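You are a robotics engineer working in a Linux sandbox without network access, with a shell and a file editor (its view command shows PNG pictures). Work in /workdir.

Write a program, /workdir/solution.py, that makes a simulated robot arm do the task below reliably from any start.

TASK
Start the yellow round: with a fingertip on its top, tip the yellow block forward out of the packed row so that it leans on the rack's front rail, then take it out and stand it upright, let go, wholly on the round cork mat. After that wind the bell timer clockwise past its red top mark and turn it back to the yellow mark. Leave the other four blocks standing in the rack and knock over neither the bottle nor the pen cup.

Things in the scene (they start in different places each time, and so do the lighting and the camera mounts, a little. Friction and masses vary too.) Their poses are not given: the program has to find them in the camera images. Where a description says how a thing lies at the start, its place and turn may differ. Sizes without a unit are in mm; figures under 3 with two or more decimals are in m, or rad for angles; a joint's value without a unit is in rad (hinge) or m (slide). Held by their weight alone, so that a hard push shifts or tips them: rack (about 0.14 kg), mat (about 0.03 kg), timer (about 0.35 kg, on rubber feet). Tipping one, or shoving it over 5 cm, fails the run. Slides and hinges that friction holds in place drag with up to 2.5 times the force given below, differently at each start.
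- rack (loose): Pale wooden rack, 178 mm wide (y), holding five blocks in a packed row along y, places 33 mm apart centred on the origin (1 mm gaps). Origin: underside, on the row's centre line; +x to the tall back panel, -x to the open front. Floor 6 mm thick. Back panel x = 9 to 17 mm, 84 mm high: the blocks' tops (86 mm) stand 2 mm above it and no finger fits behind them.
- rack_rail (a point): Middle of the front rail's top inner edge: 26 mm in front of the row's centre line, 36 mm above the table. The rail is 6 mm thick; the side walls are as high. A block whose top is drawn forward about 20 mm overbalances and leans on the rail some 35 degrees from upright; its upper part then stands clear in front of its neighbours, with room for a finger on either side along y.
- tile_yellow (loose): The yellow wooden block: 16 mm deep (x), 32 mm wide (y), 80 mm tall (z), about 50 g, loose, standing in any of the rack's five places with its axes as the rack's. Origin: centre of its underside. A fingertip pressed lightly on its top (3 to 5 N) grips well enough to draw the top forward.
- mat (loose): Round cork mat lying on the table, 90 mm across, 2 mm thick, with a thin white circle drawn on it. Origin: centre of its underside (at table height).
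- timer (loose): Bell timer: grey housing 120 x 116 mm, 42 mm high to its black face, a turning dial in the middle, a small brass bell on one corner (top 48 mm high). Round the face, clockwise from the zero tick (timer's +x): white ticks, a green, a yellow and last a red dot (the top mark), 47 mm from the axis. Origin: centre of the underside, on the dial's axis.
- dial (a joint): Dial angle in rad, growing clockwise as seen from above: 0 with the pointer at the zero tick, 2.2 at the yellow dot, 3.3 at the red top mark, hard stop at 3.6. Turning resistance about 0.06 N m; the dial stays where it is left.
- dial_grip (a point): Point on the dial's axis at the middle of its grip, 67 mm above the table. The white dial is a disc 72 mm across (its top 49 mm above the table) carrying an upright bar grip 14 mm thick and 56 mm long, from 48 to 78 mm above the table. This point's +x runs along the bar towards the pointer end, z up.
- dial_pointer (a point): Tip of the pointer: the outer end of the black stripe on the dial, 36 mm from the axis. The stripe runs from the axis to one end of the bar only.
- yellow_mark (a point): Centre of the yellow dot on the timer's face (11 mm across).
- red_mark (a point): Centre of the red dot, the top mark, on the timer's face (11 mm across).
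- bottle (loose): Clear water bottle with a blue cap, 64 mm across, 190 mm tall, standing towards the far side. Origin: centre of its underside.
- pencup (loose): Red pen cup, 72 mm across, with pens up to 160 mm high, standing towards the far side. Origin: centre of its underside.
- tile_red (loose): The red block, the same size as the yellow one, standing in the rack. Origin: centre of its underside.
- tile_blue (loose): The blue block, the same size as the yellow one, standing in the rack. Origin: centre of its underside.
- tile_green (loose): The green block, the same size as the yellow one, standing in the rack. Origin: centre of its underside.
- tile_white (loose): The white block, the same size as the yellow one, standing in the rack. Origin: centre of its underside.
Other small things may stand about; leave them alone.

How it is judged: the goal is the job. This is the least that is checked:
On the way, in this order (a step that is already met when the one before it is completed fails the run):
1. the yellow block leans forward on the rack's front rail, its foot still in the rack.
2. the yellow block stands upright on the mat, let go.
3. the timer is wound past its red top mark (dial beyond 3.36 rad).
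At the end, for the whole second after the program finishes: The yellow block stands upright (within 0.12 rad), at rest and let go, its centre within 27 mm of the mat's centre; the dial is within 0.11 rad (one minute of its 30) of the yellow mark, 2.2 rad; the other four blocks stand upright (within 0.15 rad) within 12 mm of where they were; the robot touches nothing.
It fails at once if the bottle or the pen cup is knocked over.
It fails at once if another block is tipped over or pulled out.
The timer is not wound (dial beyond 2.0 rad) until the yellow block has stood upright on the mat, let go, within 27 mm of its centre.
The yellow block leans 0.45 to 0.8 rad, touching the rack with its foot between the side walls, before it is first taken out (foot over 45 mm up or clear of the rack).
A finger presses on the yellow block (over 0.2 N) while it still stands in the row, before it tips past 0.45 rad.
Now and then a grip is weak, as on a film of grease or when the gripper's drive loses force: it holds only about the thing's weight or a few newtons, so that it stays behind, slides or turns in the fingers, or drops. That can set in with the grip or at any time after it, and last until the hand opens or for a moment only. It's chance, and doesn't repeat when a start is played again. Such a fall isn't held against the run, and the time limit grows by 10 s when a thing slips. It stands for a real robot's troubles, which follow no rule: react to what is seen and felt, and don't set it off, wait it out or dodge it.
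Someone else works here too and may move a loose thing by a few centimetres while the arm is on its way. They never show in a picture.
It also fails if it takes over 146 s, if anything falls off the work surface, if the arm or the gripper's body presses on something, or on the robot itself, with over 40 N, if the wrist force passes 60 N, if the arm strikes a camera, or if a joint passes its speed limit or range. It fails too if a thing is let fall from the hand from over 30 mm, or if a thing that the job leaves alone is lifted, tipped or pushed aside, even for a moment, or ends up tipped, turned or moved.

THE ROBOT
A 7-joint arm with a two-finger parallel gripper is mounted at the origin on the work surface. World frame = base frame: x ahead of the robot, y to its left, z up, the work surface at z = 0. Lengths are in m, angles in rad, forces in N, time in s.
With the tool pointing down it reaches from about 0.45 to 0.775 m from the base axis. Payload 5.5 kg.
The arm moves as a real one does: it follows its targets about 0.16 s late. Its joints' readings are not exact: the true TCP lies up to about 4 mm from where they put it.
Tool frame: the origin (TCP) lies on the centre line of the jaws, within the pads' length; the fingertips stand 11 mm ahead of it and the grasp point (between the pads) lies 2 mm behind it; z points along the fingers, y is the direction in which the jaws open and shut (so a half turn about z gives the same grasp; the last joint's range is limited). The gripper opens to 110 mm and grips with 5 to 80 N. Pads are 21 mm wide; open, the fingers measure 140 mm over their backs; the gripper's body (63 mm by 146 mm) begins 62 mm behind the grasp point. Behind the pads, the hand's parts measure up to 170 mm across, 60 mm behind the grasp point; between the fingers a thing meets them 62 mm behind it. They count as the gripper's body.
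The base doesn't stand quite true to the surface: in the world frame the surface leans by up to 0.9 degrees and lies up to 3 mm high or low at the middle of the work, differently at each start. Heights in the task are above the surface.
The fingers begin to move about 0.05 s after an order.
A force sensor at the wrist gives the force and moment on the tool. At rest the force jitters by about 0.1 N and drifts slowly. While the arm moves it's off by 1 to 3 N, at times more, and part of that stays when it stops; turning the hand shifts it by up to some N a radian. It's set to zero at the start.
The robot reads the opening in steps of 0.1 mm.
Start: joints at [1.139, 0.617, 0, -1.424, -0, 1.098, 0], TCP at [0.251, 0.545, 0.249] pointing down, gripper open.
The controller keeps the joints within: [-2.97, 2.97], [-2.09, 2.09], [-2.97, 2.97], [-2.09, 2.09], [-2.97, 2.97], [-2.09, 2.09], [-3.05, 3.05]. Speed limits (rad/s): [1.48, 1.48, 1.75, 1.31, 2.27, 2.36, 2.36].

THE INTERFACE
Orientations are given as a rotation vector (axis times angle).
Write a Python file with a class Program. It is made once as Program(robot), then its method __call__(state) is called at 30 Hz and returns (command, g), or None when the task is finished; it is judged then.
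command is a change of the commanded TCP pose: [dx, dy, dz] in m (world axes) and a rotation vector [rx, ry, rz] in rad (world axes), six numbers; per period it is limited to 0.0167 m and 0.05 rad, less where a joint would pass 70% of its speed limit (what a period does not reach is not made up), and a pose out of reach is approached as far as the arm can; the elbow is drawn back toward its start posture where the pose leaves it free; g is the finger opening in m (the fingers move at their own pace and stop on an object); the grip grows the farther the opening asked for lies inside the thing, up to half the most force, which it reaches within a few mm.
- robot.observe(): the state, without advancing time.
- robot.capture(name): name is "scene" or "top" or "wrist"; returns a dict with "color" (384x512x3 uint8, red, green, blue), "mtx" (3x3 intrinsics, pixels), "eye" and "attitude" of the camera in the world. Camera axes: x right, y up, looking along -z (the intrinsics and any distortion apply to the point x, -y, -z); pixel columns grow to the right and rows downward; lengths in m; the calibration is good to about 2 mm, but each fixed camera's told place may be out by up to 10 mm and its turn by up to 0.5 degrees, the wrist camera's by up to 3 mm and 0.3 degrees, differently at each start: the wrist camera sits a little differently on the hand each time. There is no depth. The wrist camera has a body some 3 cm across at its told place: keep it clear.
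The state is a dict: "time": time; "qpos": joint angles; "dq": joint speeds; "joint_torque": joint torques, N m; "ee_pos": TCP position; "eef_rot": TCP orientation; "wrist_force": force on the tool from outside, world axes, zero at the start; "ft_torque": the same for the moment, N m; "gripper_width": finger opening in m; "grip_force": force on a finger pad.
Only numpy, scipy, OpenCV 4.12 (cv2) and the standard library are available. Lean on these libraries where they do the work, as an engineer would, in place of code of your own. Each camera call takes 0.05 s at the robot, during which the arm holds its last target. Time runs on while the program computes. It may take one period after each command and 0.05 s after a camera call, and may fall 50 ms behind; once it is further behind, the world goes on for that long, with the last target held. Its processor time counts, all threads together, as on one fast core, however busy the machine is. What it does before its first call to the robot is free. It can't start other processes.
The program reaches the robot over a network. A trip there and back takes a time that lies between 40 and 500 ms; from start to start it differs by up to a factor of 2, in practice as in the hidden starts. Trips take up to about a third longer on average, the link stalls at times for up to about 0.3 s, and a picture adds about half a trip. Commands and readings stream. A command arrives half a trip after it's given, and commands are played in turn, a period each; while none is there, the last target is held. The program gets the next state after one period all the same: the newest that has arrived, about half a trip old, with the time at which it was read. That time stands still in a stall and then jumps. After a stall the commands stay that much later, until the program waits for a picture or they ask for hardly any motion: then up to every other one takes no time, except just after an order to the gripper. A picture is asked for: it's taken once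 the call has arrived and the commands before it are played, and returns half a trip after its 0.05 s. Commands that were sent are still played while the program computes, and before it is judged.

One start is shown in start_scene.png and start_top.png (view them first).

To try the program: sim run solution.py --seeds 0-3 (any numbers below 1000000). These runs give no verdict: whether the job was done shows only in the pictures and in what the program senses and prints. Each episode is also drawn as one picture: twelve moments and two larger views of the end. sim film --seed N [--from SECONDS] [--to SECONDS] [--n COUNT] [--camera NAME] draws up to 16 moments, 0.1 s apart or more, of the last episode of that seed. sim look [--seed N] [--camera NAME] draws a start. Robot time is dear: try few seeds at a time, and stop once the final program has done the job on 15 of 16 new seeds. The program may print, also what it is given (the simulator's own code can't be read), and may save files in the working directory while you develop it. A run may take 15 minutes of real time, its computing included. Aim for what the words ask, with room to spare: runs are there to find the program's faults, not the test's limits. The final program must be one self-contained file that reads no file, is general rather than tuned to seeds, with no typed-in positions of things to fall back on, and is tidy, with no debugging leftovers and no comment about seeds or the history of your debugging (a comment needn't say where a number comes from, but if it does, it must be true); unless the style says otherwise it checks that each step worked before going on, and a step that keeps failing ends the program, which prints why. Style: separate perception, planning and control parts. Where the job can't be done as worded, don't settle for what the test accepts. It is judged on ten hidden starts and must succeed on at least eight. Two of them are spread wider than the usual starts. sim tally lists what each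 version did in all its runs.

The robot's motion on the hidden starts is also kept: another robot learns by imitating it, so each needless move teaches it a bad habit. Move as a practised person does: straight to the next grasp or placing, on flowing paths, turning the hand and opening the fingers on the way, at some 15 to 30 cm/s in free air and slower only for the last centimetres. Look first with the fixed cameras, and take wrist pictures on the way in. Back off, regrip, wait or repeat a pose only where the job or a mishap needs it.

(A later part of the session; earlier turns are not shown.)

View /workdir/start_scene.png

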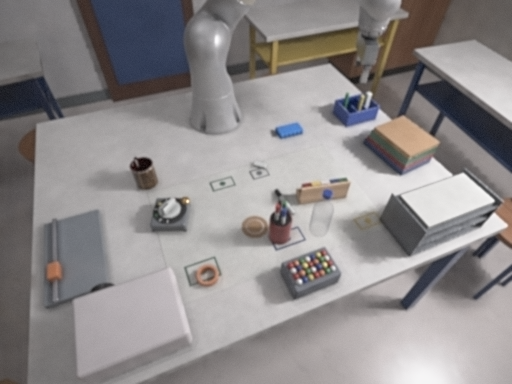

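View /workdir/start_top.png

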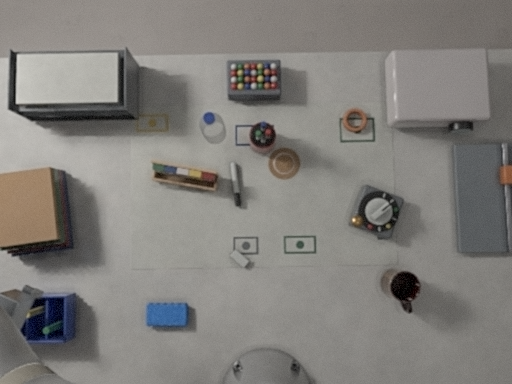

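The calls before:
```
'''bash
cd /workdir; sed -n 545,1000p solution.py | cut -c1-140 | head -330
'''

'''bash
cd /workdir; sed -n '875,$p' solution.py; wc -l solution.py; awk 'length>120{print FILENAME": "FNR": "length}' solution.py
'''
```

```text
    housing, _ = fit_outlines(view, guess.frame, np.array([.01, .01, .005, 1e-4, 1e-3, 1e-3]),
                              [(10, disc), (4, disc)], bar)
    housing = turn_to_marks(view, housing)
    marks = [circle(origin(dot), .0055, 16) for dot in mark_frames(list(DOTS.values()))]
    for tick in mark_frames(TICKS):
        sides = rectangle(-.006, .006, -.0017, .0017, 0, 3) @ tick[:3, :3].T
        marks.append(sides + np.outer([1, 0, 1], origin(tick)))
    face = disc + [(np.vstack(marks), bright)]
    housing, matches = fit_outlines(view, housing, np.array([.003, .003, .003, .05, .001, .001]),
                                    [(4, face), (2, face)], bar)
    if matches < 40:
        return None
    rough = find_pointer(view, housing)
    stripe = [(np.vstack([line([0, y, 0], [.026, y, 0], [.013, 0, 0], 14) for y in (-.0025, .0025)]), -bright)]
    top, matches = fit_outlines(view, housing @ frame(z=BAR_TOP, yaw=-rough),
                                np.array([1e-4, .001, 1e-4, .1, 1e-4, 1e-4]), [(4, stripe), (2, stripe)])
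    if matches < 14:
        return None
    return Timer(housing, rough + wrap(heading(housing) - heading(top) - rough))


def block_silhouette(view, block):
    """The block's edges that part a face turned to the camera from one turned away."""
    eye = to_local(block, view.eye[None])[0]
    edges = []
    for a, b in itertools.combinations(CORNERS, 2):
        faces = a == b
        if faces.sum() == 2 and (a * eye > BLOCK_HALF)[faces].sum() == 1:
            edges.append(line(a * BLOCK_HALF, b * BLOCK_HALF, np.zeros(3), 10))
    return np.vstack(edges)


def resting_spread(block):
    """How far a guess may be off: a block that rests on a face can only slide and turn on it."""
    spread = np.array(LOOSE)
    upright = np.abs(block[2, :3]) > .9998
    if upright.any():
        spread[:3][upright], spread[3:][~upright[::-1]] = .0005, .002
    return spread


def match_block(view, guesses, boxes, spread=None):
    """Fit the block from the guesses that best cover the yellow pixels: (score up to 1, frame).

    The score is half for colour and half for edges, as shadow and glare can spoil either."""
    yellow = view.hue('yellow')
    corners = view.project(to_world(guesses, CORNERS * BLOCK_HALF)).reshape(-1, 2)
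    low, high = np.clip([corners.min(0) - 15, corners.max(0) + 15], 0, yellow.shape[::-1]).astype(int)
    stride = max(2, int(np.sqrt(np.prod(high - low) / 1500)))
    columns, rows = pixels = np.mgrid[low[0]:high[0]:stride, low[1]:high[1]:stride].reshape(2, -1)
    rays = view.rays(pixels.T)
    hidden_from = view.depth(rays, boxes)
    lit = np.clip((view.light[rows, columns] + 1.1) / .5, .2, 1)
    may_be = np.clip((yellow[rows, columns] - .03) / .07, 0, 1) * lit
    must_be = np.clip((yellow[rows, columns] - .1) / .06, 0, 1) * np.isinf(view.depth(rays))

    def overlap(blocks):
        shown = Box(blocks, BLOCK_HALF).hit(view.eye, rays) < hidden_from
        return (shown @ may_be) / (shown @ lit + ~shown @ must_be + 5)

    best = 0., None
    level, overlaps = np.clip(yellow, 0, 2 * YELLOW_LEVEL), overlap(guesses)
    for i in np.argsort(-overlaps)[:3]:
        if overlaps[i] < .25 or best[0] > GOOD_MATCH:
            break
        play = resting_spread(guesses[i]) if spread is None else np.array(spread)
        edges = [(block_silhouette(view, guesses[i]), level)]
        rough, _ = fit_outlines(view, guesses[i], play, [(12, edges), (5, edges)], boxes)
        outline = block_silhouette(view, rough)
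        edges = [(outline, view.rgb)]
        exact, matches = fit_outlines(view, rough, play, [(3, edges), (2, edges)], boxes)
        visible = view.sees(to_world(exact, outline[:, 0]), boxes).sum()
        best = max(best, ((overlap(exact) + matches / (visible + 2)) / 2, exact), key=itemgetter(0))
    return best


def best_match(matches, handicap=.01):
    """The first good one of a run of block matches, or else the best if it is fair, or None.

    Later matches are less likely, and each loses the handicap against the one before."""
    fair = []
    for score, block in matches:
        if score > GOOD_MATCH and not fair:
            return block
        if score > FAIR_MATCH:
            fair.append((score - handicap * len(fair), block))
    return max(fair, key=itemgetter(0))[1] if fair else None


def find_held_block(view, expected):
    """The block's frame in the hand's, allowing that it has slid or turned between the pads."""
    def matches():
        score, block = match_block(view, (view.hand @ expected)[None], (), (.002, .001, .002, .01, .03, .01))
        if block is not None and np.linalg.norm(origin(block) - origin(view.hand @ expected)) < .004:
            yield score, block
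        slide, turn = [a.ravel() for a in np.meshgrid(np.arange(0, .03, .006), np.arange(-1.2, 1.21, .1))]
        yield match_block(view, view.hand @ frame(pitch=turn) @ expected @ frame(z=-slide), (), LOOSE)

    held = best_match(matches(), .1)
    return None if held is None else np.linalg.inv(view.hand) @ held


def find_loose_block(view, scene, expected=None):
    """The yellow block wherever it has come to rest, or None. Likelier places are tried first."""
    boxes = scene.boxes()

    def matches():
        if expected is not None and scene.rack.lean_of(expected) is None:
            yield match_block(view, expected[None], boxes)
        yield match_block(view, scene.rack.yellow_at(np.r_[0, np.arange(LEAN, 1.4, .1)]), boxes, SNUG)
        mask = cv2.morphologyEx(np.uint8(view.hue('yellow') > YELLOW_LEVEL), cv2.MORPH_OPEN, np.ones((3, 3)))
        _, _, stats, centres = cv2.connectedComponentsWithStats(mask)
        areas = stats[:, cv2.CC_STAT_AREA]
        blobs = [i for i in 1 + np.argsort(-areas[1:])[:3] if areas[i] > 150]
        yaws = np.arange(0, 2 * np.pi, np.pi / 12)
        resting = frame(yaw=yaws[:12, None], pitch=[0, np.pi / 2, 0], roll=[0, 0, np.pi / 2]).reshape(-1, 4, 4)
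        propped = frame(yaw=yaws[:, None], pitch=[.6, 1.1, 0], roll=[0, 0, .8]).reshape(-1, 4, 4)
        for turns, ground in ((resting, 0), (propped, 0), (resting, FACE_TOP), (resting, ROW_TOP)):
            half_height = np.abs(turns[:, 2, :3]) @ BLOCK_HALF
            options = [(0., None)]
            for ray in view.rays(centres[blobs]):
                # The blob is the whole block, or only its top if the sides lie in shadow.
                guesses = np.concatenate([
                    moved(turns, view.eye - np.outer(above, UP) + np.outer(
                        (scene.mat[2] + ground + half_height + above - view.eye[2]) / ray[2], ray))
                    for above in (0 * half_height, half_height)])
                if ground:
                    guesses = guesses[np.min([box.distance(origin(guesses)) for box in boxes], 0) < .02]
                if len(guesses):
                    options.append(match_block(view, guesses, boxes))
            yield max(options, key=itemgetter(0))

    return best_match(matches())


def top_end_up(view, block, lost_at):
    """The block's frame with z towards its top end.

    The white spot on its front marks that end. If the spot is hidden, a lying block is taken to
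    have landed on its foot and toppled away from where it was lost."""
    face = np.sign(to_local(block, view.eye[None])[0, 0]) * BLOCK_HALF[0]
    ends = to_world(block, [[face, y, end * z] for end in (1, -1) for y in (-.003, .003) for z in (.011, .016)])
    upper, lower = view.sample(view.hue('yellow'), ends[None]).reshape(2, -1).mean(1)
    if abs(block[2, 2]) > .5:
        upward = block[2, 2]
    elif view.sees(ends).all() and min(upper, lower) < .4 * max(upper, lower):
        upward = lower - upper
    else:
        upward = block[:2, 2] @ (origin(block) - lost_at)[:2]
    return block if upward > 0 else block @ frame(roll=np.pi)


def stands_on_mat(block, mat):
    upright = abs(block[2, 2]) > np.cos(.2)
    return upright and np.linalg.norm(origin(block)[:2] - mat[:2]) < .022


# ============================================================================ planning

SHOULDER, UPPER_ARM, FOREARM, WRIST_TO_TCP = .36, .42, .40, .2725
JOINT_LOW = np.array([-2.8, -2., -1., -2.04, -1.5, .35, -2.9])      # the ranges planned within
JOINT_HIGH = np.array([2.8, 2., 1., -.55, 1.5, 2., 2.9])
JOINT_SPEED = .58 * np.array([1.48, 1.48, 1.75, 1.31, 2.27, 2.36, 2.36])
FAST, NEAR, SLOW, TURN_SPEED = .28, .12, .04, 1.35
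WANTED_ROOM = .025
MOST_COST = 25.
POST_TRUST = .6                                 # the share counted of the room beside bottle and cup
FINGER_PLAY = .024                              # opening beyond the width of what is grasped
HOVER, STAND_HOVER = .045, .04


def joint_angles(hands):
    """Inverse kinematics with the elbow straight above the line from shoulder to wrist."""
    x, y, z = (origin(hands) + WRIST_TO_TCP * hands[:, :3, 2] - SHOULDER * UP).T
    cos_elbow = (x * x + y * y + z * z - UPPER_ARM ** 2 - FOREARM ** 2) / (2 * UPPER_ARM * FOREARM)
    elbow = np.arccos(np.clip(cos_elbow, -1, 1))
    base = np.arctan2(y, x)
    shoulder = (np.arctan2(np.hypot(x, y), z)
                - np.arctan2(FOREARM * np.sin(elbow), UPPER_ARM + FOREARM * np.cos(elbow)))
    forearm = Rotation.from_euler('ZY', np.c_[base, shoulder + elbow])
    wrist = (forearm.inv() * Rotation.from_matrix(hands[:, :3, :3] @ TOOL_TO_HAND)).as_euler('ZYZ')
    return np.c_[base, shoulder, np.zeros_like(base), -elbow, wrist]


def overreach(joints):
    """How far the joints lie outside the planned ranges, in rad."""
    return np.maximum(np.maximum(joints - JOINT_HIGH, JOINT_LOW - joints), 0).sum(-1)


def within_reach(hand):
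    """The hand's frame, pitched as little as it takes for the arm to get there."""
    pitches = np.array([0, .1, -.1, .2, -.2, .3, -.3])
    hands = hand @ frame(pitch=pitches)
    return hands[np.argmin(overreach(joint_angles(hands)) + .01 * np.abs(pitches))]


def effort(joints_a, joints_b):
    """The cost, in seconds, of moving between two postures; twisting the wrist counts extra."""
    change = joints_a - joints_b
    return np.linalg.norm(change / JOINT_SPEED, axis=-1) + .6 * np.abs(change[..., [4, 6]]).sum(-1)


def hand_spheres(opening, held=None):
    """Centres and radii, in the hand's frame, that cover the hand and what it holds."""
    boxes = finger_boxes(np.eye(4), opening) + ([] if held is None else [Box(held, BLOCK_HALF)])
    rows = [[*point, 0] for box in boxes for point in box.surface(.022)]
    side = max(.075, opening / 2 + .03) - .016
    rows += [[x, y, z, .016] for x in (-.017, .017) for y in np.linspace(-side, side, 7) for z in (.078, .11)]
    rows += [[.067, -.013, .126, .022], [0, 0, .15, .055], [0, 0, .21, .06], [0, 0, WRIST_TO_TCP, .085]]
    rows = np.array(rows)
    return rows[:, :3], rows[:, 3]


def clearance(scene, hands, opening, held=None, extra=()):
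    """The least room between the hand and the things on the table, for each of the hand frames.

    Only the top camera has placed the bottle and the cup, so room beside them counts for less."""
    centres, radii = hand_spheres(opening, held)
    points = to_world(hands, centres).astype(np.float32)
    room = (points[..., 2] - scene.mat[2] - radii)[:, radii > 0].min(1)
    posts = [Post(scene.bottle, .032, .145), Post(scene.bottle, .02, .193),
             Post(scene.cup, .036, .11), Post(scene.cup, .033, .163)]
    for solids, reach, trust in ((posts, .28, POST_TRUST), ((*scene.boxes(), *extra), .14, 1)):
        for solid in solids:
            close = solid.distance(origin(hands)) < reach
            room[close] = np.minimum(room[close], trust * (solid.distance(points[close]) - radii).min(1))
    return room


def crowding(room, wanted=WANTED_ROOM):
    """The cost, in seconds, of having less room than wanted."""
    return 3 * (np.maximum(wanted - room, 0) / wanted) ** 2


def plan_route(scene, start, goal, leave, arrive, held=None, extra=()):
    """A curve of waypoints (pose and opening) round the base that keeps clear of things.

    It sets off along the vector `leave` and comes in from the side that `arrive` points to."""
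    def polar(p):
        return np.array([np.hypot(p[0], p[1]), np.arctan2(p[1], p[0]), p[2]])

    s = np.linspace(0, 1, 25)[:, None]
    weights = np.hstack([(1 - s) ** 3, 3 * s * (1 - s) ** 2, 3 * s * s * (1 - s), s ** 3])
    controls = np.array([polar(p) for p in (start[:3], start[:3] + leave, goal[:3] + arrive, goal[:3])])
    rest = start[3:] + (s * s * (3 - 2 * s)) * (goal[3:] - start[3:])
    best = None
    for rise, inward in itertools.product((0, .03, .06, .1, .15), (0, .05, -.04)):
        radius, bearing, z = (weights @ (controls + np.outer([0, 1, 1, 0], [-inward, 0, rise]))).T
        path = np.c_[radius * np.cos(bearing), radius * np.sin(bearing), z, rest]
        detour = 6 * (rise + abs(inward))
        if best is not None and detour > best[0]:
            continue
        hands = frame_of(path)
        room = clearance(scene, hands, max(start[6], goal[6]), held, extra)
        wanted = np.minimum(WANTED_ROOM, np.maximum(np.interp(s[:, 0], (0, .3, .7, 1), (room[0], 1e-1, 1e-1, room[-1]))
                                                    - .002, .002))
        cost = detour + crowding(room, wanted).max() + 30 * overreach(joint_angles(hands)).max()
        if best is None or cost < best[0]:
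            best = cost, path
    return best[1]


def time_path(waypoints, speeds):
    """Waypoints one period apart along a polyline, within the speed limits, corners rounded."""
    dense, limits = [waypoints[0]], []
    for a, b, speed in zip(waypoints, waypoints[1:], speeds):
        count = 1 + int(max(np.linalg.norm((b - a)[:3]) / .01, np.abs((b - a)[3:6]).max() / .05))
        dense += list(np.linspace(a, b, count + 1)[1:])
        limits += [speed] * count
    dense = np.array(dense)
    steps = np.diff(dense, axis=0)
    turns = np.diff(np.unwrap(joint_angles(frame_of(dense)), axis=0), axis=0)
    durations = np.max([np.linalg.norm(steps[:, :3], axis=1) / limits,
                        np.linalg.norm(steps[:, 3:6], axis=1) / TURN_SPEED,
                        np.abs(turns / JOINT_SPEED).max(1), np.abs(steps[:, 6]) / .25], 0)
    times = np.r_[0, np.cumsum(durations + 1e-6)]
    window = np.hanning(12)[1:-1]
    ticks = np.arange(2 - len(window), times[-1] / PERIOD + len(window)) * PERIOD
    return np.column_stack([np.convolve(np.interp(ticks, times, column), window / window.sum(), 'valid')
                            for column in dense.T])


# ---- tipping the block

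TIP_PITCH, TIP_ROLL, TIP_ANGLE = .06, .08, .36


def plan_tip(scene, lean=0.):
    """Hand frames that keep one corner of the shut fingertips on the top of the tipping block.

    The hand is tilted a little both ways, away from the bottle sideways, so that only this
    corner touches and the rest of the fingertips stays above the neighbouring block. The path
    sinks a little below the top's arc, because the block gives more once it stands on an edge."""
    rack = scene.rack
    side = np.sign(to_local(rack.frame, scene.bottle[None])[0, 1] - rack.slots['yellow']) or 1.
    corner = np.array([PAD_HALF_WIDTH, -side * FINGER_THICKNESS, FINGERTIP])
    pivot = rack.frame @ frame(-BLOCK_HALF[0], rack.slots['yellow'], RACK_FLOOR)
    spot = pivot @ frame(pitch=-np.asarray(lean)) @ frame(BLOCK_HALF[0], -side * .007, 2 * BLOCK_HALF[2])
    turn = frame(yaw=heading(rack.frame), pitch=TIP_PITCH, roll=side * TIP_ROLL)
    nearest = moved(turn, origin(pivot @ frame(-.04, 0, .1)))
    turn = moved(within_reach(nearest), -origin(nearest))
    sink = np.multiply.outer(np.interp(lean, (0, .06, TIP_ANGLE), (0, .0002, .0005)), UP)
    return moved(np.broadcast_to(turn, spot.shape), origin(spot) - turn[:3, :3] @ corner - sink)


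# ---- carrying the block

@dataclass
class Grasp:
    hand: np.ndarray
    held: np.ndarray            # the block in the hand's frame, its z towards its top end
    width: float
    laid: np.ndarray = None     # the hand's frame on the mat, if the block is only to be laid there

    @property
    def opening(self):
        return self.width + FINGER_PLAY

    @property
    def hover(self):
        return self.hand @ frame(z=HOVER)


def plan_stand(scene, held, opening, joints):
    """The hand frame that stands the held block on the mat, and its cost from a posture."""
    tilt = np.linalg.inv(held)
    yaws = np.arange(-np.pi, np.pi, .13)
    hands = frame(*(scene.mat + (MAT_TOP + BLOCK_HALF[2]) * UP), yaws) @ tilt
    there = joint_angles(hands)
    backed_off = hands @ frame(z=HOVER)
```

```text
    strain = sum(overreach(q) for q in (there, joint_angles(moved(hands, STAND_HOVER * UP)), joint_angles(backed_off)))
    onward = joint_angles(plan_dial_grasp(scene.timer, WOUND).hover[None])
    cost = effort(there, joints) + .5 * effort(there, onward) + 100 * strain + 8 * np.maximum(.6 - hands[:, 2, 2], 0)
    order = np.argsort(cost)[:32]
    room = clearance(scene, hands[order], opening)
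    cost = cost[order] + crowding(room) + MOST_COST * (room < 0)
    return hands[order[cost.argmin()]], cost.min()


def grasp_options(scene, block, joints):
    """The reachable grasps on the block, easiest first, as (cost, grasp, posture)."""
    depths = (.016,) if block[2, 2] > .5 else (.026, .042, .06)
    side, tilt, depth = [a.ravel() for a in np.meshgrid(np.arange(4) * np.pi / 2, np.arange(-2, 2.01, .1), depths)]
    blocks = block @ frame(yaw=side)
    hands = blocks @ frame(z=BLOCK_HALF[2] - depth, pitch=tilt) @ frame(z=-GRASP_POINT)
    narrow = np.abs(np.sin(side)) > .5
    tips = [[x, y, FINGERTIP] for x in (-PAD_HALF_WIDTH, PAD_HALF_WIDTH) for y in (-.04, .04)]
    ground = max(to_world(block, CORNERS * BLOCK_HALF)[:, 2].min(), scene.mat[2] - .001)
    rise = np.maximum(ground + .004 - to_world(hands, tips)[..., 2].min(1), 0)
    hands = moved(hands, np.outer(rise, UP))
    postures = joint_angles(hands)
    strain = overreach(postures) + sum(
        overreach(joint_angles(h)) for h in (hands @ frame(z=HOVER), moved(hands, way_out(scene, block))))
    end_on = tilt < -.05        # the camera would see too little of the block to tell its tilt
    costs = effort(postures, joints) + 100 * strain + 2 * narrow + 3 * end_on + tilt ** 2 + 100 * (depth - depths[0])
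    usable = (hands[:, 2, 2] > .45) & (np.abs(hands[:, 2, 1]) < .35) & (rise < .016) & (strain < .1)
    for i in np.flatnonzero(usable)[np.argsort(costs[usable])]:
        grasp = Grasp(hands[i], np.linalg.inv(hands[i]) @ blocks[i], 2 * BLOCK_HALF[0 if narrow[i] else 1])
        room = clearance(scene, hands[i] @ frame(z=np.linspace(0, HOVER, 3)), grasp.opening).min()
        if room > 0 and origin(grasp.held)[2] + np.abs(grasp.held[2, :3]) @ BLOCK_HALF < FINGER_ROOT - .01:
            yield costs[i] + crowding(room, .01), grasp, postures[i]


def plan_grasp(scene, block, joints):
    """The grasp from which the arm best stands the block on the mat, its z axis up, or None."""
    best = MOST_COST, None
    for cost, grasp, posture in grasp_options(scene, block, joints):
        if cost > best[0] + 2:
            break
        if cost + 1 < best[0] and grasp.held[2, 2] > .5:
            cost += plan_stand(scene, grasp.held, grasp.opening, posture)[1]
            best = min(best, (cost, grasp), key=itemgetter(0))
    return best[1]


def plan_turn_round(scene, block, joints):
    """For a block that can't be stood up from where it lies: a grasp that lays it on the mat,
    turned so that it can be from there, or None."""
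    height = MAT_TOP + np.abs(block[2, :3]) @ BLOCK_HALF
    turns = sorted(np.arange(-np.pi, np.pi, np.pi / 6), key=abs)
    laid = moved(frame(yaw=turns) @ moved(block, -origin(block)), scene.mat + height * UP)
    options = sorted(grasp_options(scene, block, joints), key=lambda option: option[0] - 20 * option[1].hand[2, 2])
    for place in laid:
        for _, grasp, _ in options[:12]:
            grasp.laid = place @ np.linalg.inv(block) @ grasp.hand
            posture = joint_angles(grasp.laid[None])[0]
            if not overreach(posture) and clearance(scene, grasp.laid[None], grasp.opening)[0] > .003:
                if plan_grasp(scene, place, posture) is not None:
                    return grasp
                break
    return None


def plan_mat_view(hand):
    """Where to look at the mat on the way to `hand`: straight above that, unless the camera would
    then look past the mat, in which case the hand is held vertical."""
    x, y, z, yaw, pitch, _ = pose_of(hand)
    if pitch > -.15:
        return moved(hand, STAND_HOVER * UP)
    outward = max(1, .44 / np.hypot(x, y))
    return frame(outward * x, outward * y, z + 2 * STAND_HOVER, yaw)


def plan_search(scene, place, before, joints):
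    """Hand frames and openings from which to look for a block that was lost near `place`."""
    left_in_rack = scene.rack.lean_of(before) is not None and np.linalg.norm(place - origin(before)) < .05
    grasp = plan_grasp(scene, before, joints) if left_in_rack else None
    if grasp is not None:
        yield grasp.hover, grasp.opening
    bearing = np.arctan2(place[1], place[0])
    radius = np.clip(np.hypot(place[0], place[1]) - .02, .45, .68)
    for height, aside in ((.17, 0), (.28, 0), (.28, .35), (.28, -.35)):
        above = frame(yaw=bearing + aside) @ frame(radius, 0, height)
        while clearance(scene, above[None], .09)[0] < .015:
            above = moved(above, .02 * UP)
        yield above, .09


def way_out(scene, block):
    """The straight lift that frees the block: forward and up over the rail, or just up."""
    if scene.rack.lean_of(block) is None:
        return .03 * UP
    return scene.rack.frame[:3, :3] @ [-.026, 0, .056]


# ---- turning the dial

WOUND, WOUND_ENOUGH, SET = 3.48, 3.41, DOTS['yellow']
DIAL_GRIP_HEIGHT = .069


def plan_dial_grasp(timer, target, yaw_now=None):
    """A grasp on the bar from which the last joint can turn it to `target` and on to the mark.

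    The jaws take the bar by its sides if the joint's range allows, and else by its ends."""
    centre = to_world(timer.frame, [[0, 0, DIAL_GRIP_HEIGHT]])[0]
    bearing = np.arctan2(centre[1], centre[0])
    quarter = np.array([0, 1, -1, 2])
    yaws = bearing + wrap(timer.bar_heading() + quarter * np.pi / 2 - bearing)
    last_joint = bearing - yaws[:, None] + [0, target - timer.dial, SET - timer.dial]
    cost = 100 * np.maximum(np.abs(last_joint).max(1) - JOINT_HIGH[6], 0) + np.array([0, 1.5, 1.5, 4])
    cost += np.abs(yaws - (bearing if yaw_now is None else yaw_now)) * (.3 if yaw_now is None else 2)
    best = cost.argmin()
    hand = frame(*centre, yaws[best])
    return Grasp(hand, None, BAR_LENGTH if quarter[best] % 2 else BAR_THICKNESS)


# ============================================================================ control

TRIES = 4
LEAST_LEAN = .45
PRESS, CONTACT_STIFFNESS = 4., 15000.           # N on the block's top, and N/m of that contact
BLOCK_SQUEEZE, DIAL_SQUEEZE = .002, .008        # how far inside the thing the opening is asked for
DIAL_PRESS, DIAL_STIFFNESS = 9., 25000.         # bearing down keeps the timer's feet from slipping
DIAL_BACKLASH = .02                             # the dial trails the hand by about this


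def waypoint(hand, opening):
    return np.r_[pose_of(hand), opening]


def raised(point, height):
    return point + height * np.eye(7)[2]


class Slip(Exception):
    """The block isn't where the hand should have brought it; it was last near `place`."""

    def __init__(self, message, place):
        super().__init__(message)
        self.place = place


class Arm:
    """Plays paths on the robot. Its motions are generators that yield one command a period."""

    def __init__(self, robot):
        self.robot = robot
        self.state = robot.observe()
        self.target = waypoint(self.hand, self.width)
        self.delay = .5                     # from giving a command to seeing its effect
        self.picture_times = []
        self.last_gripping = self.hand      # where the pads last felt something

    def update(self, state):
        self.state = state
        if state['grip_force'] > 0:
            self.last_gripping = self.hand

    @property
    def hand(self):
        hand = frame(*self.state['ee_pos'])
        hand[:3, :3] = Rotation.from_rotvec(self.state['eef_rot']).as_matrix() @ TOOL_TO_HAND
        return hand

    @property
    def width(self):
        return self.state['gripper_width']

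    @property
    def joints(self):
        return joint_angles(frame_of(self.target)[None])[0]

    def is_empty(self, width):
        """Whether the fingers have closed past the width of the block that they were holding."""
        return self.width < width - .7 * BLOCK_SQUEEZE and self.state['grip_force'] < .5

    def capture(self, camera):
        """Take a picture, and learn the link's delay from how long that takes."""
        before = self.state['time']
        shot = self.robot.capture(camera)
        self.update(self.robot.observe())
        self.picture_times.append(self.state['time'] - before)
        self.delay = np.clip(.17 + np.median(self.picture_times[:2]) / 1.5, .25, .9)
        return shot

    def command(self, target):
        turn = Rotation.from_euler('ZYX', target[3:6]) * Rotation.from_euler('ZYX', self.target[3:6]).inv()
        change = np.r_[target[:3] - self.target[:3], turn.as_rotvec()]
        self.target = np.array(target)
        return change, float(target[6])

    def hold(self, seconds, until=lambda: False):
        for _ in range(round(seconds / PERIOD)):
            if until():
                return True
            yield self.command(self.target)
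        return until()

    def move(self, *legs, alarm=lambda: False, rise=lambda: 0.):
        """Flow through legs of (waypoints, speed). On an alarm, brake and return False.

        `rise` gives a speed, asked for anew each period, at which the rest of the path is lifted."""
        points, speeds = [self.target], []
        for leg, speed in legs:
            for point in np.atleast_2d(leg):
                points.append(point)
                speeds.append(speed)
        path = time_path(points, speeds)
        for i, point in enumerate(path):
            if alarm():
                for at in np.minimum(i - 1 + np.cumsum(np.linspace(.85, .15, 6)), len(path) - 1):
                    yield self.command(np.array([np.interp(at, range(len(path)), column) for column in path.T]))
                return False
            path[:, 2] += rise() * PERIOD
            yield self.command(point)
        return True

    def catch_up(self):
        """Wait until the arm is at its target; if it comes to rest short of it, go on from there."""
        def arrived():
            distance, angle = separation(frame_of(self.target), self.hand)
            return distance < .001 and angle < .01

        if not (yield from self.hold(.6, arrived)):
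            yaw = self.target[3]
            self.target[:6] = pose_of(self.hand)
            self.target[3] = yaw + wrap(self.target[3] - yaw)

    def touch_down(self, felt, depth, overshoot):
        """Creep down by up to `depth` until `felt`, so slowly that the news comes within `overshoot`."""
        step = overshoot / self.delay * PERIOD
        for _ in range(round(depth / step)):
            if felt():
                break
            yield self.command(raised(self.target, -step))

    def set_fingers(self, opening):
        start = self.target[6]
        for value in np.linspace(start, opening, 2 + int(abs(opening - start) / (.15 * PERIOD)))[1:]:
            yield self.command(np.r_[self.target[:6], value])

    def grip(self, width, squeeze):
        """Close on something of this width; True once it is felt firmly between the pads."""
        yield from self.hold(.1)
        yield from self.set_fingers(width - squeeze)
        return (yield from self.hold(self.delay + .5,
                                     lambda: self.state['grip_force'] > 5 and abs(self.width - width) < .003))


class Program:
    def __init__(self, robot):
        self.arm = Arm(robot)
        self.camera = self.scene = None
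        self.unloaded = 0.      # the vertical wrist force before the dial was gripped
        self.commands = self.run()

    def __call__(self, state):
        self.arm.update(state)
        return next(self.commands, None)

    def run(self):
        try:
            self.look_around()
            block = yield from self.tip_block()
            block = yield from self.move_block(block)
            yield from self.set_timer(block)
            self.report('done')
        except Failure as failure:
            self.report(f'stopped: {failure}')

    def report(self, message):
        print(f"{self.arm.state['time']:5.1f} s  {message}")

    # ---- looking and travelling

    def look_around(self):
        arm = self.arm
        for _ in range(TRIES):
            self.scene, missing = survey(View(arm.capture('top')))
            if not missing:
                break
        else:
            raise Failure(f"the top camera doesn't show: {', '.join(missing)}")
        self.camera = WristCamera(arm.capture('wrist'), arm.hand, arm.width)

    def look(self):
        view = self.camera.view(self.arm.capture('wrist'), self.arm.width)
        yield from self.arm.catch_up()
        return view

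    def route(self, hand, opening, start=None, leave=0 * UP, arrive=0 * UP, held=None, extra=()):
        """A leg through free air to a hand frame."""
        start = self.arm.target if start is None else start
        return plan_route(self.scene, start, waypoint(hand, opening), leave, arrive, held, extra)[1:], FAST

    # ---- step 1: tip the block onto the rail

    def sight_rack(self):
        """Go above the yellow block and measure the rack from there."""
        scene = self.scene
        for attempt in range(TRIES):
            above = frame(*origin(scene.rack.frame), heading(scene.rack.frame)) @ frame(
                -.022, .01 + .45 * scene.rack.slots['yellow'], .14 + .03 * attempt)
            yield from self.arm.move(self.route(within_reach(above), 0., arrive=.02 * UP))
            view = yield from self.look()
            rough = find_rack(view, (origin(scene.rack.yellow_at(0))[:2], NEARBY))
            exact = rough and measure_rack(view, rough)
            scene.rack = exact or rough or scene.rack
            if exact:
                scene.mat[2] = exact.frame[2, 3]
                return
        raise Failure("the wrist camera can't make out the rack")

    def press_on_block(self):
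        """Set the fingertip on the yellow block. Returns how far the hand is above its planned
        height when it presses lightly, or None if the fingertip isn't on that block."""
        arm, scene = self.arm, self.scene
        hand = plan_tip(scene)
        resting = arm.state['wrist_force'][2]

        def force():
            return max(2 * arm.state['grip_force'], arm.state['wrist_force'][2] - resting - 2.5)

        yield from arm.move((waypoint(moved(hand, .012 * UP), 0.), NEAR), (waypoint(moved(hand, .0013 * UP), 0.), SLOW))
        yield from arm.touch_down(lambda: force() > .3, .006, .00065)
        view = yield from self.look()
        if force() < .3 or not row_in_place(view, scene.rack):
            return None
        return arm.target[2] + (force() - PRESS) / CONTACT_STIFFNESS - hand[2, 3]

    def tip_block(self):
        """Draw the block's top forward until it leans on the rail; returns its frame."""
        arm, scene = self.arm, self.scene
        for _ in range(TRIES):
            yield from self.sight_rack()
            height = yield from self.press_on_block()
            if height is None:
                self.report("the fingertip didn't come down on the yellow block")
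                yield from arm.move((raised(arm.target, .02), NEAR))
                continue
            arc = moved(plan_tip(scene, np.linspace(0, TIP_ANGLE, 10)), height * UP)
            clear = moved(arc[-1], scene.rack.frame[:3, :3] @ [-.01, 0, .014])
            grasp = plan_grasp(scene, scene.rack.yellow_at(LEAN), arm.joints)
            if grasp is None:
                raise Failure('there is no room to grasp the yellow block')
            yield from arm.move(([waypoint(hand, 0.) for hand in arc], .03), (waypoint(clear, 0.), SLOW),
                                (waypoint(grasp.hover, grasp.opening), NEAR))
            view = yield from self.look()
            block = find_loose_block(view, scene)
            lean = None if block is None else scene.rack.lean_of(block)
            if lean is None:
                raise Failure('the yellow block is not in the rack after tipping it')
            if lean > LEAST_LEAN:
                self.report(f'the yellow block leans {lean:.2f} rad on the rail')
                return block
            self.report("the yellow block didn't tip")
        raise Failure("the yellow block won't tip")

    # ---- step 2: stand the block on the mat

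    def move_block(self, block):
        """Bring the block to the mat, picking it up again if it slips; returns its frame."""
        for _ in range(TRIES + 2):
            try:
                block, grasp = yield from self.pick_up(block)
                block = yield from (self.stand_up if grasp.laid is None else self.lay_down)(block, grasp)
            except Slip as slip:
                self.report(slip)
                block = yield from self.search_block(slip.place, block)
            if stands_on_mat(block, self.scene.mat):
                self.report(f'the yellow block stands {1e3 * np.linalg.norm((origin(block) - self.scene.mat)[:2]):.0f}'
                            " mm from the mat's centre")
                return block
            lean = self.scene.rack.lean_of(block)
            if lean is not None and lean < LEAST_LEAN:
                block = yield from self.tip_block()
        raise Failure("the yellow block won't stand on the mat")

    def choose_grasp(self, block):
        scene, joints = self.scene, self.arm.joints
        grasp = plan_grasp(scene, block, joints) or plan_turn_round(scene, block, joints)
        if grasp is None:
            raise Failure('there is no room to grasp the yellow block')
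        return grasp

    def pick_up(self, block):
        """Take hold of the block, with a look from just above unless the hand is there already."""
        arm, scene = self.arm, self.scene
        grasp = self.choose_grasp(block)
        for _ in range(2):
            distance, angle = separation(frame_of(arm.target), grasp.hover)
            if distance < .025 and angle < .35:
                break
            yield from arm.move(self.route(grasp.hover, grasp.opening, leave=.02 * UP, arrive=.03 * grasp.hand[:3, 2],
                                           extra=[Box(block, BLOCK_HALF)]))
            seen = find_loose_block((yield from self.look()), scene, block)
            if seen is None:
                raise Slip('the yellow block has shifted', origin(block))
            block = seen if seen[:3, 2] @ block[:3, 2] > 0 else seen @ frame(roll=np.pi)
            grasp = self.choose_grasp(block)
        yield from arm.move((waypoint(grasp.hand @ frame(z=.03), grasp.opening), NEAR),
                            (waypoint(grasp.hand, grasp.opening), NEAR))
        for _ in range(2):
            if (yield from arm.grip(grasp.width, BLOCK_SQUEEZE)):
                return block, grasp
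            self.report('the grip on the block is not firm')
            yield from arm.set_fingers(grasp.opening)
            yield from arm.hold(.2)
        yield from arm.move((waypoint(grasp.hover, grasp.opening), NEAR))
        raise Slip('the fingers missed the yellow block', origin(block))

    def check_held(self, grasp):
        arm = self.arm
        if arm.is_empty(grasp.width):
            raise Slip('the yellow block slipped out of the fingers', origin(arm.last_gripping @ grasp.held))

    def carry(self, grasp, *legs):
        """Move with the block in hand, stopping if it leaves the pads."""
        yield from self.arm.move(*legs, alarm=lambda: self.arm.is_empty(grasp.width))
        self.check_held(grasp)

    def update_mat(self, view, block):
        """Measure the mat, which the block may partly hide; False if it isn't in view."""
        scene = self.scene
        rough = find_mat(view, (scene.mat[:2], NEARBY), scene.rack)
        hiding = scene.boxes() + [Box(block, BLOCK_HALF + .001)]
        exact = None if rough is None else measure_mat(view, rough + scene.mat[2] * UP, hiding)
        scene.mat = scene.mat if exact is None else exact
        return exact is not None

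    def lift_to(self, hand, block, grasp):
        """Take the block from where it lies and carry it to a hand frame."""
        shut, lift = self.arm.target[6], way_out(self.scene, block)
        free = waypoint(moved(grasp.hand, lift), shut)
        yield from self.carry(grasp, (free, NEAR), self.route(hand, shut, free, .7 * lift, .03 * UP, grasp.held))

    def lay_down(self, block, grasp):
        """Lay the block on the mat, turned round for a better grasp; returns its frame."""
        arm, scene = self.arm, self.scene
        self.report('turning the yellow block round before standing it up')
        shut, before = arm.target[6], scene.mat
        yield from self.lift_to(moved(grasp.laid, 2 * STAND_HOVER * UP), block, grasp)
        view = yield from self.look()
        self.update_mat(view, view.hand @ grasp.held)
        hand = moved(grasp.laid, scene.mat - before + .002 * UP)
        yield from self.carry(grasp, (waypoint(moved(hand, .015 * UP), shut), NEAR), (waypoint(hand, shut), SLOW))
        yield from arm.hold(.2)
        yield from arm.set_fingers(grasp.opening)
        yield from arm.move((waypoint(moved(hand, HOVER * UP), grasp.opening), NEAR))
        return moved(hand @ grasp.held, -.002 * UP)

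    def stand_up(self, block, grasp):
        """Carry the block to the mat, set it down and let go; returns its frame as seen then."""
        arm, scene = self.arm, self.scene
        shut = arm.target[6]
        hand, _ = plan_stand(scene, grasp.held, grasp.opening, arm.joints)
        yield from self.lift_to(plan_mat_view(hand), block, grasp)

        found = False
        for _ in range(TRIES + 1):
            view = yield from self.look()
            self.check_held(grasp)
            held = find_held_block(view, grasp.held)
            grasp.held = grasp.held if held is None else held
            found = found or self.update_mat(view, view.hand @ grasp.held)
            hand, _ = plan_stand(scene, grasp.held, grasp.opening, arm.joints)
            if found and (view.hand @ grasp.held)[2, 2] > np.cos(.12):
                break
            self.report('the yellow block has yet to be turned upright' if found else "the mat isn't in view")
            goal = moved(hand, STAND_HOVER * UP) if found else moved(plan_mat_view(hand), .06 * UP)
            yield from self.carry(grasp, self.route(goal, shut, held=grasp.held))
        else:
            raise Failure("the yellow block can't be brought upright over the mat")

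        # If the picture didn't show how the block sits in the hand, feel for the mat from higher up.
        gap = .015 if held is None else .001
        resting = arm.state['wrist_force'][2]
        above, _ = self.route(moved(hand, (gap + .01) * UP), shut, arrive=.005 * UP, held=grasp.held)
        yield from self.carry(grasp, (above, NEAR), (waypoint(moved(hand, gap * UP), shut), SLOW))
        yield from arm.touch_down(lambda: arm.state['wrist_force'][2] - resting > 3, gap + .0008, .001)
        yield from arm.set_fingers(grasp.opening)
        yield from arm.hold(.15)
        expected = frame_of(arm.target) @ grasp.held
        block = best_match([match_block((yield from self.look()), expected[None], scene.boxes(), LOOSE)])
        if block is None or not stands_on_mat(block, scene.mat):
            yield from arm.move((waypoint(frame_of(arm.target) @ frame(z=HOVER), grasp.opening), NEAR))
            raise Slip("the yellow block isn't standing on the mat", origin(expected))
        return block

    def search_block(self, place, before):
        """Look for the block round the place where it was lost, given where it lay before.

        Returns its frame, z towards its top end."""
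        arm, scene = self.arm, self.scene
        for above, opening in plan_search(scene, place, before, arm.joints):
            yield from arm.move(self.route(above, opening, leave=.01 * UP, extra=[Box(before, BLOCK_HALF)]))
            view = yield from self.look()
            block = find_loose_block(view, scene)
            if block is not None:
                self.update_mat(view, block)
                return top_end_up(view, block, place)
        raise Failure("the yellow block can't be found")

    # ---- step 3: wind the timer and turn it back

    def read_timer(self, search=False):
        """Measure the timer from where the hand is; False if it can't be made out."""
        arm, scene = self.arm, self.scene
        view = yield from self.look()
        guess = find_timer(view, (origin(scene.timer.frame)[:2], NEARBY)) if search else scene.timer
        exact = guess and measure_timer(view, guess)
        if exact and arm.state['grip_force'] > 5:
            exact.dial += wrap(heading(view.hand) - arm.target[3])      # the hand was still turning
        scene.timer = exact or guess or scene.timer
        return exact is not None

    def sight_timer(self, target, block):
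        """Back off from whatever is between the fingers, go above the dial and measure it."""
        arm, scene = self.arm, self.scene
        for attempt in range(TRIES):
            grasp = plan_dial_grasp(scene.timer, target)
            here = frame_of(arm.target)
            free = np.r_[origin(here @ frame(z=.035)), arm.target[3:]]
            above = grasp.hand @ frame(-.005, 0, .055 + .03 * attempt)
            yield from arm.move((free, NEAR), self.route(above, grasp.opening, free, .04 * here[:3, 2], .02 * UP,
                                                         extra=[Box(block, BLOCK_HALF)]))
            if (yield from self.read_timer(search=True)):
                return
        raise Failure("the wrist camera can't make out the timer")

    def grip_dial(self, target):
        """Come down on the bar and take it; returns the grasp, or None if the grip isn't firm."""
        arm = self.arm
        self.unloaded = arm.state['wrist_force'][2]
        grasp = plan_dial_grasp(self.scene.timer, target, arm.target[3])
        goal = waypoint(grasp.hand, grasp.opening)
        legs = [(goal, NEAR)]
        if arm.target[2] > goal[2] + .02 or abs(goal[3] - arm.target[3]) > .3:
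            over = raised(goal, .028)
            legs.insert(0, (over, NEAR))
            if arm.target[2] < over[2]:
                legs.insert(0, (np.r_[arm.target[:2], over[2], arm.target[3:]], NEAR))
        if np.abs((goal - arm.target) / [1, 1, 1, 10, 10, 10, 10]).max() > .002:
            yield from arm.move(*legs)
        if not (yield from arm.grip(grasp.width, DIAL_SQUEEZE)):
            return None
        yield arm.command(raised(arm.target, -.7 * DIAL_PRESS / DIAL_STIFFNESS))
        return grasp

    def turn_dial(self, grasp, target):
        """Turn the gripped dial to an angle; False if the bar forces the fingers apart."""
        arm, timer = self.arm, self.scene.timer
        goal = arm.target.copy()
        goal[3] -= target - timer.dial + DIAL_BACKLASH * np.sign(target - timer.dial)

        def ease():
            excess = arm.state['wrist_force'][2] - self.unloaded - DIAL_PRESS
            return .5 * excess / DIAL_STIFFNESS / arm.delay

        held = yield from arm.move((goal, NEAR), alarm=lambda: abs(arm.width - grasp.width) > .004, rise=ease)
        timer.dial = target - (arm.target[3] - goal[3])
        return held

    def wind(self, grasp):
        """Turn the gripped dial until it is seen past the red mark; False if that needs a new grip."""
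        scene = self.scene
        for _ in range(2):
            if not ((yield from self.turn_dial(grasp, WOUND)) and (yield from self.read_timer())):
                return False
            self.report(f'the timer is wound to {scene.timer.dial:.2f} rad')
            if scene.timer.dial > WOUND_ENOUGH:
                return True
            if self.arm.joints[6] + WOUND - scene.timer.dial > JOINT_HIGH[6]:
                break
        return False

    def set_timer(self, block):
        arm, scene = self.arm, self.scene
        wound = False
        yield from self.sight_timer(WOUND, block)
        for _ in range(TRIES + 2):
            grasp = yield from self.grip_dial(SET if wound else WOUND)
            if grasp is not None:
                wound = wound or (yield from self.wind(grasp))
                if wound:
                    yield from self.turn_dial(grasp, SET)
            yield from arm.set_fingers(arm.target[6] + DIAL_SQUEEZE + FINGER_PLAY)
            yield from arm.hold(.1)
            if not (yield from self.read_timer()):
                yield from self.sight_timer(SET if wound else WOUND, block)
            self.report(f'the dial is at {scene.timer.dial:.2f} rad')
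            wound = wound or scene.timer.dial > WOUND_ENOUGH
            if wound and abs(scene.timer.dial - SET) < .06:
                yield from arm.move((raised(arm.target, .045), NEAR))
                return
        raise Failure("the timer's dial won't turn as it should")
1471 solution.py
```

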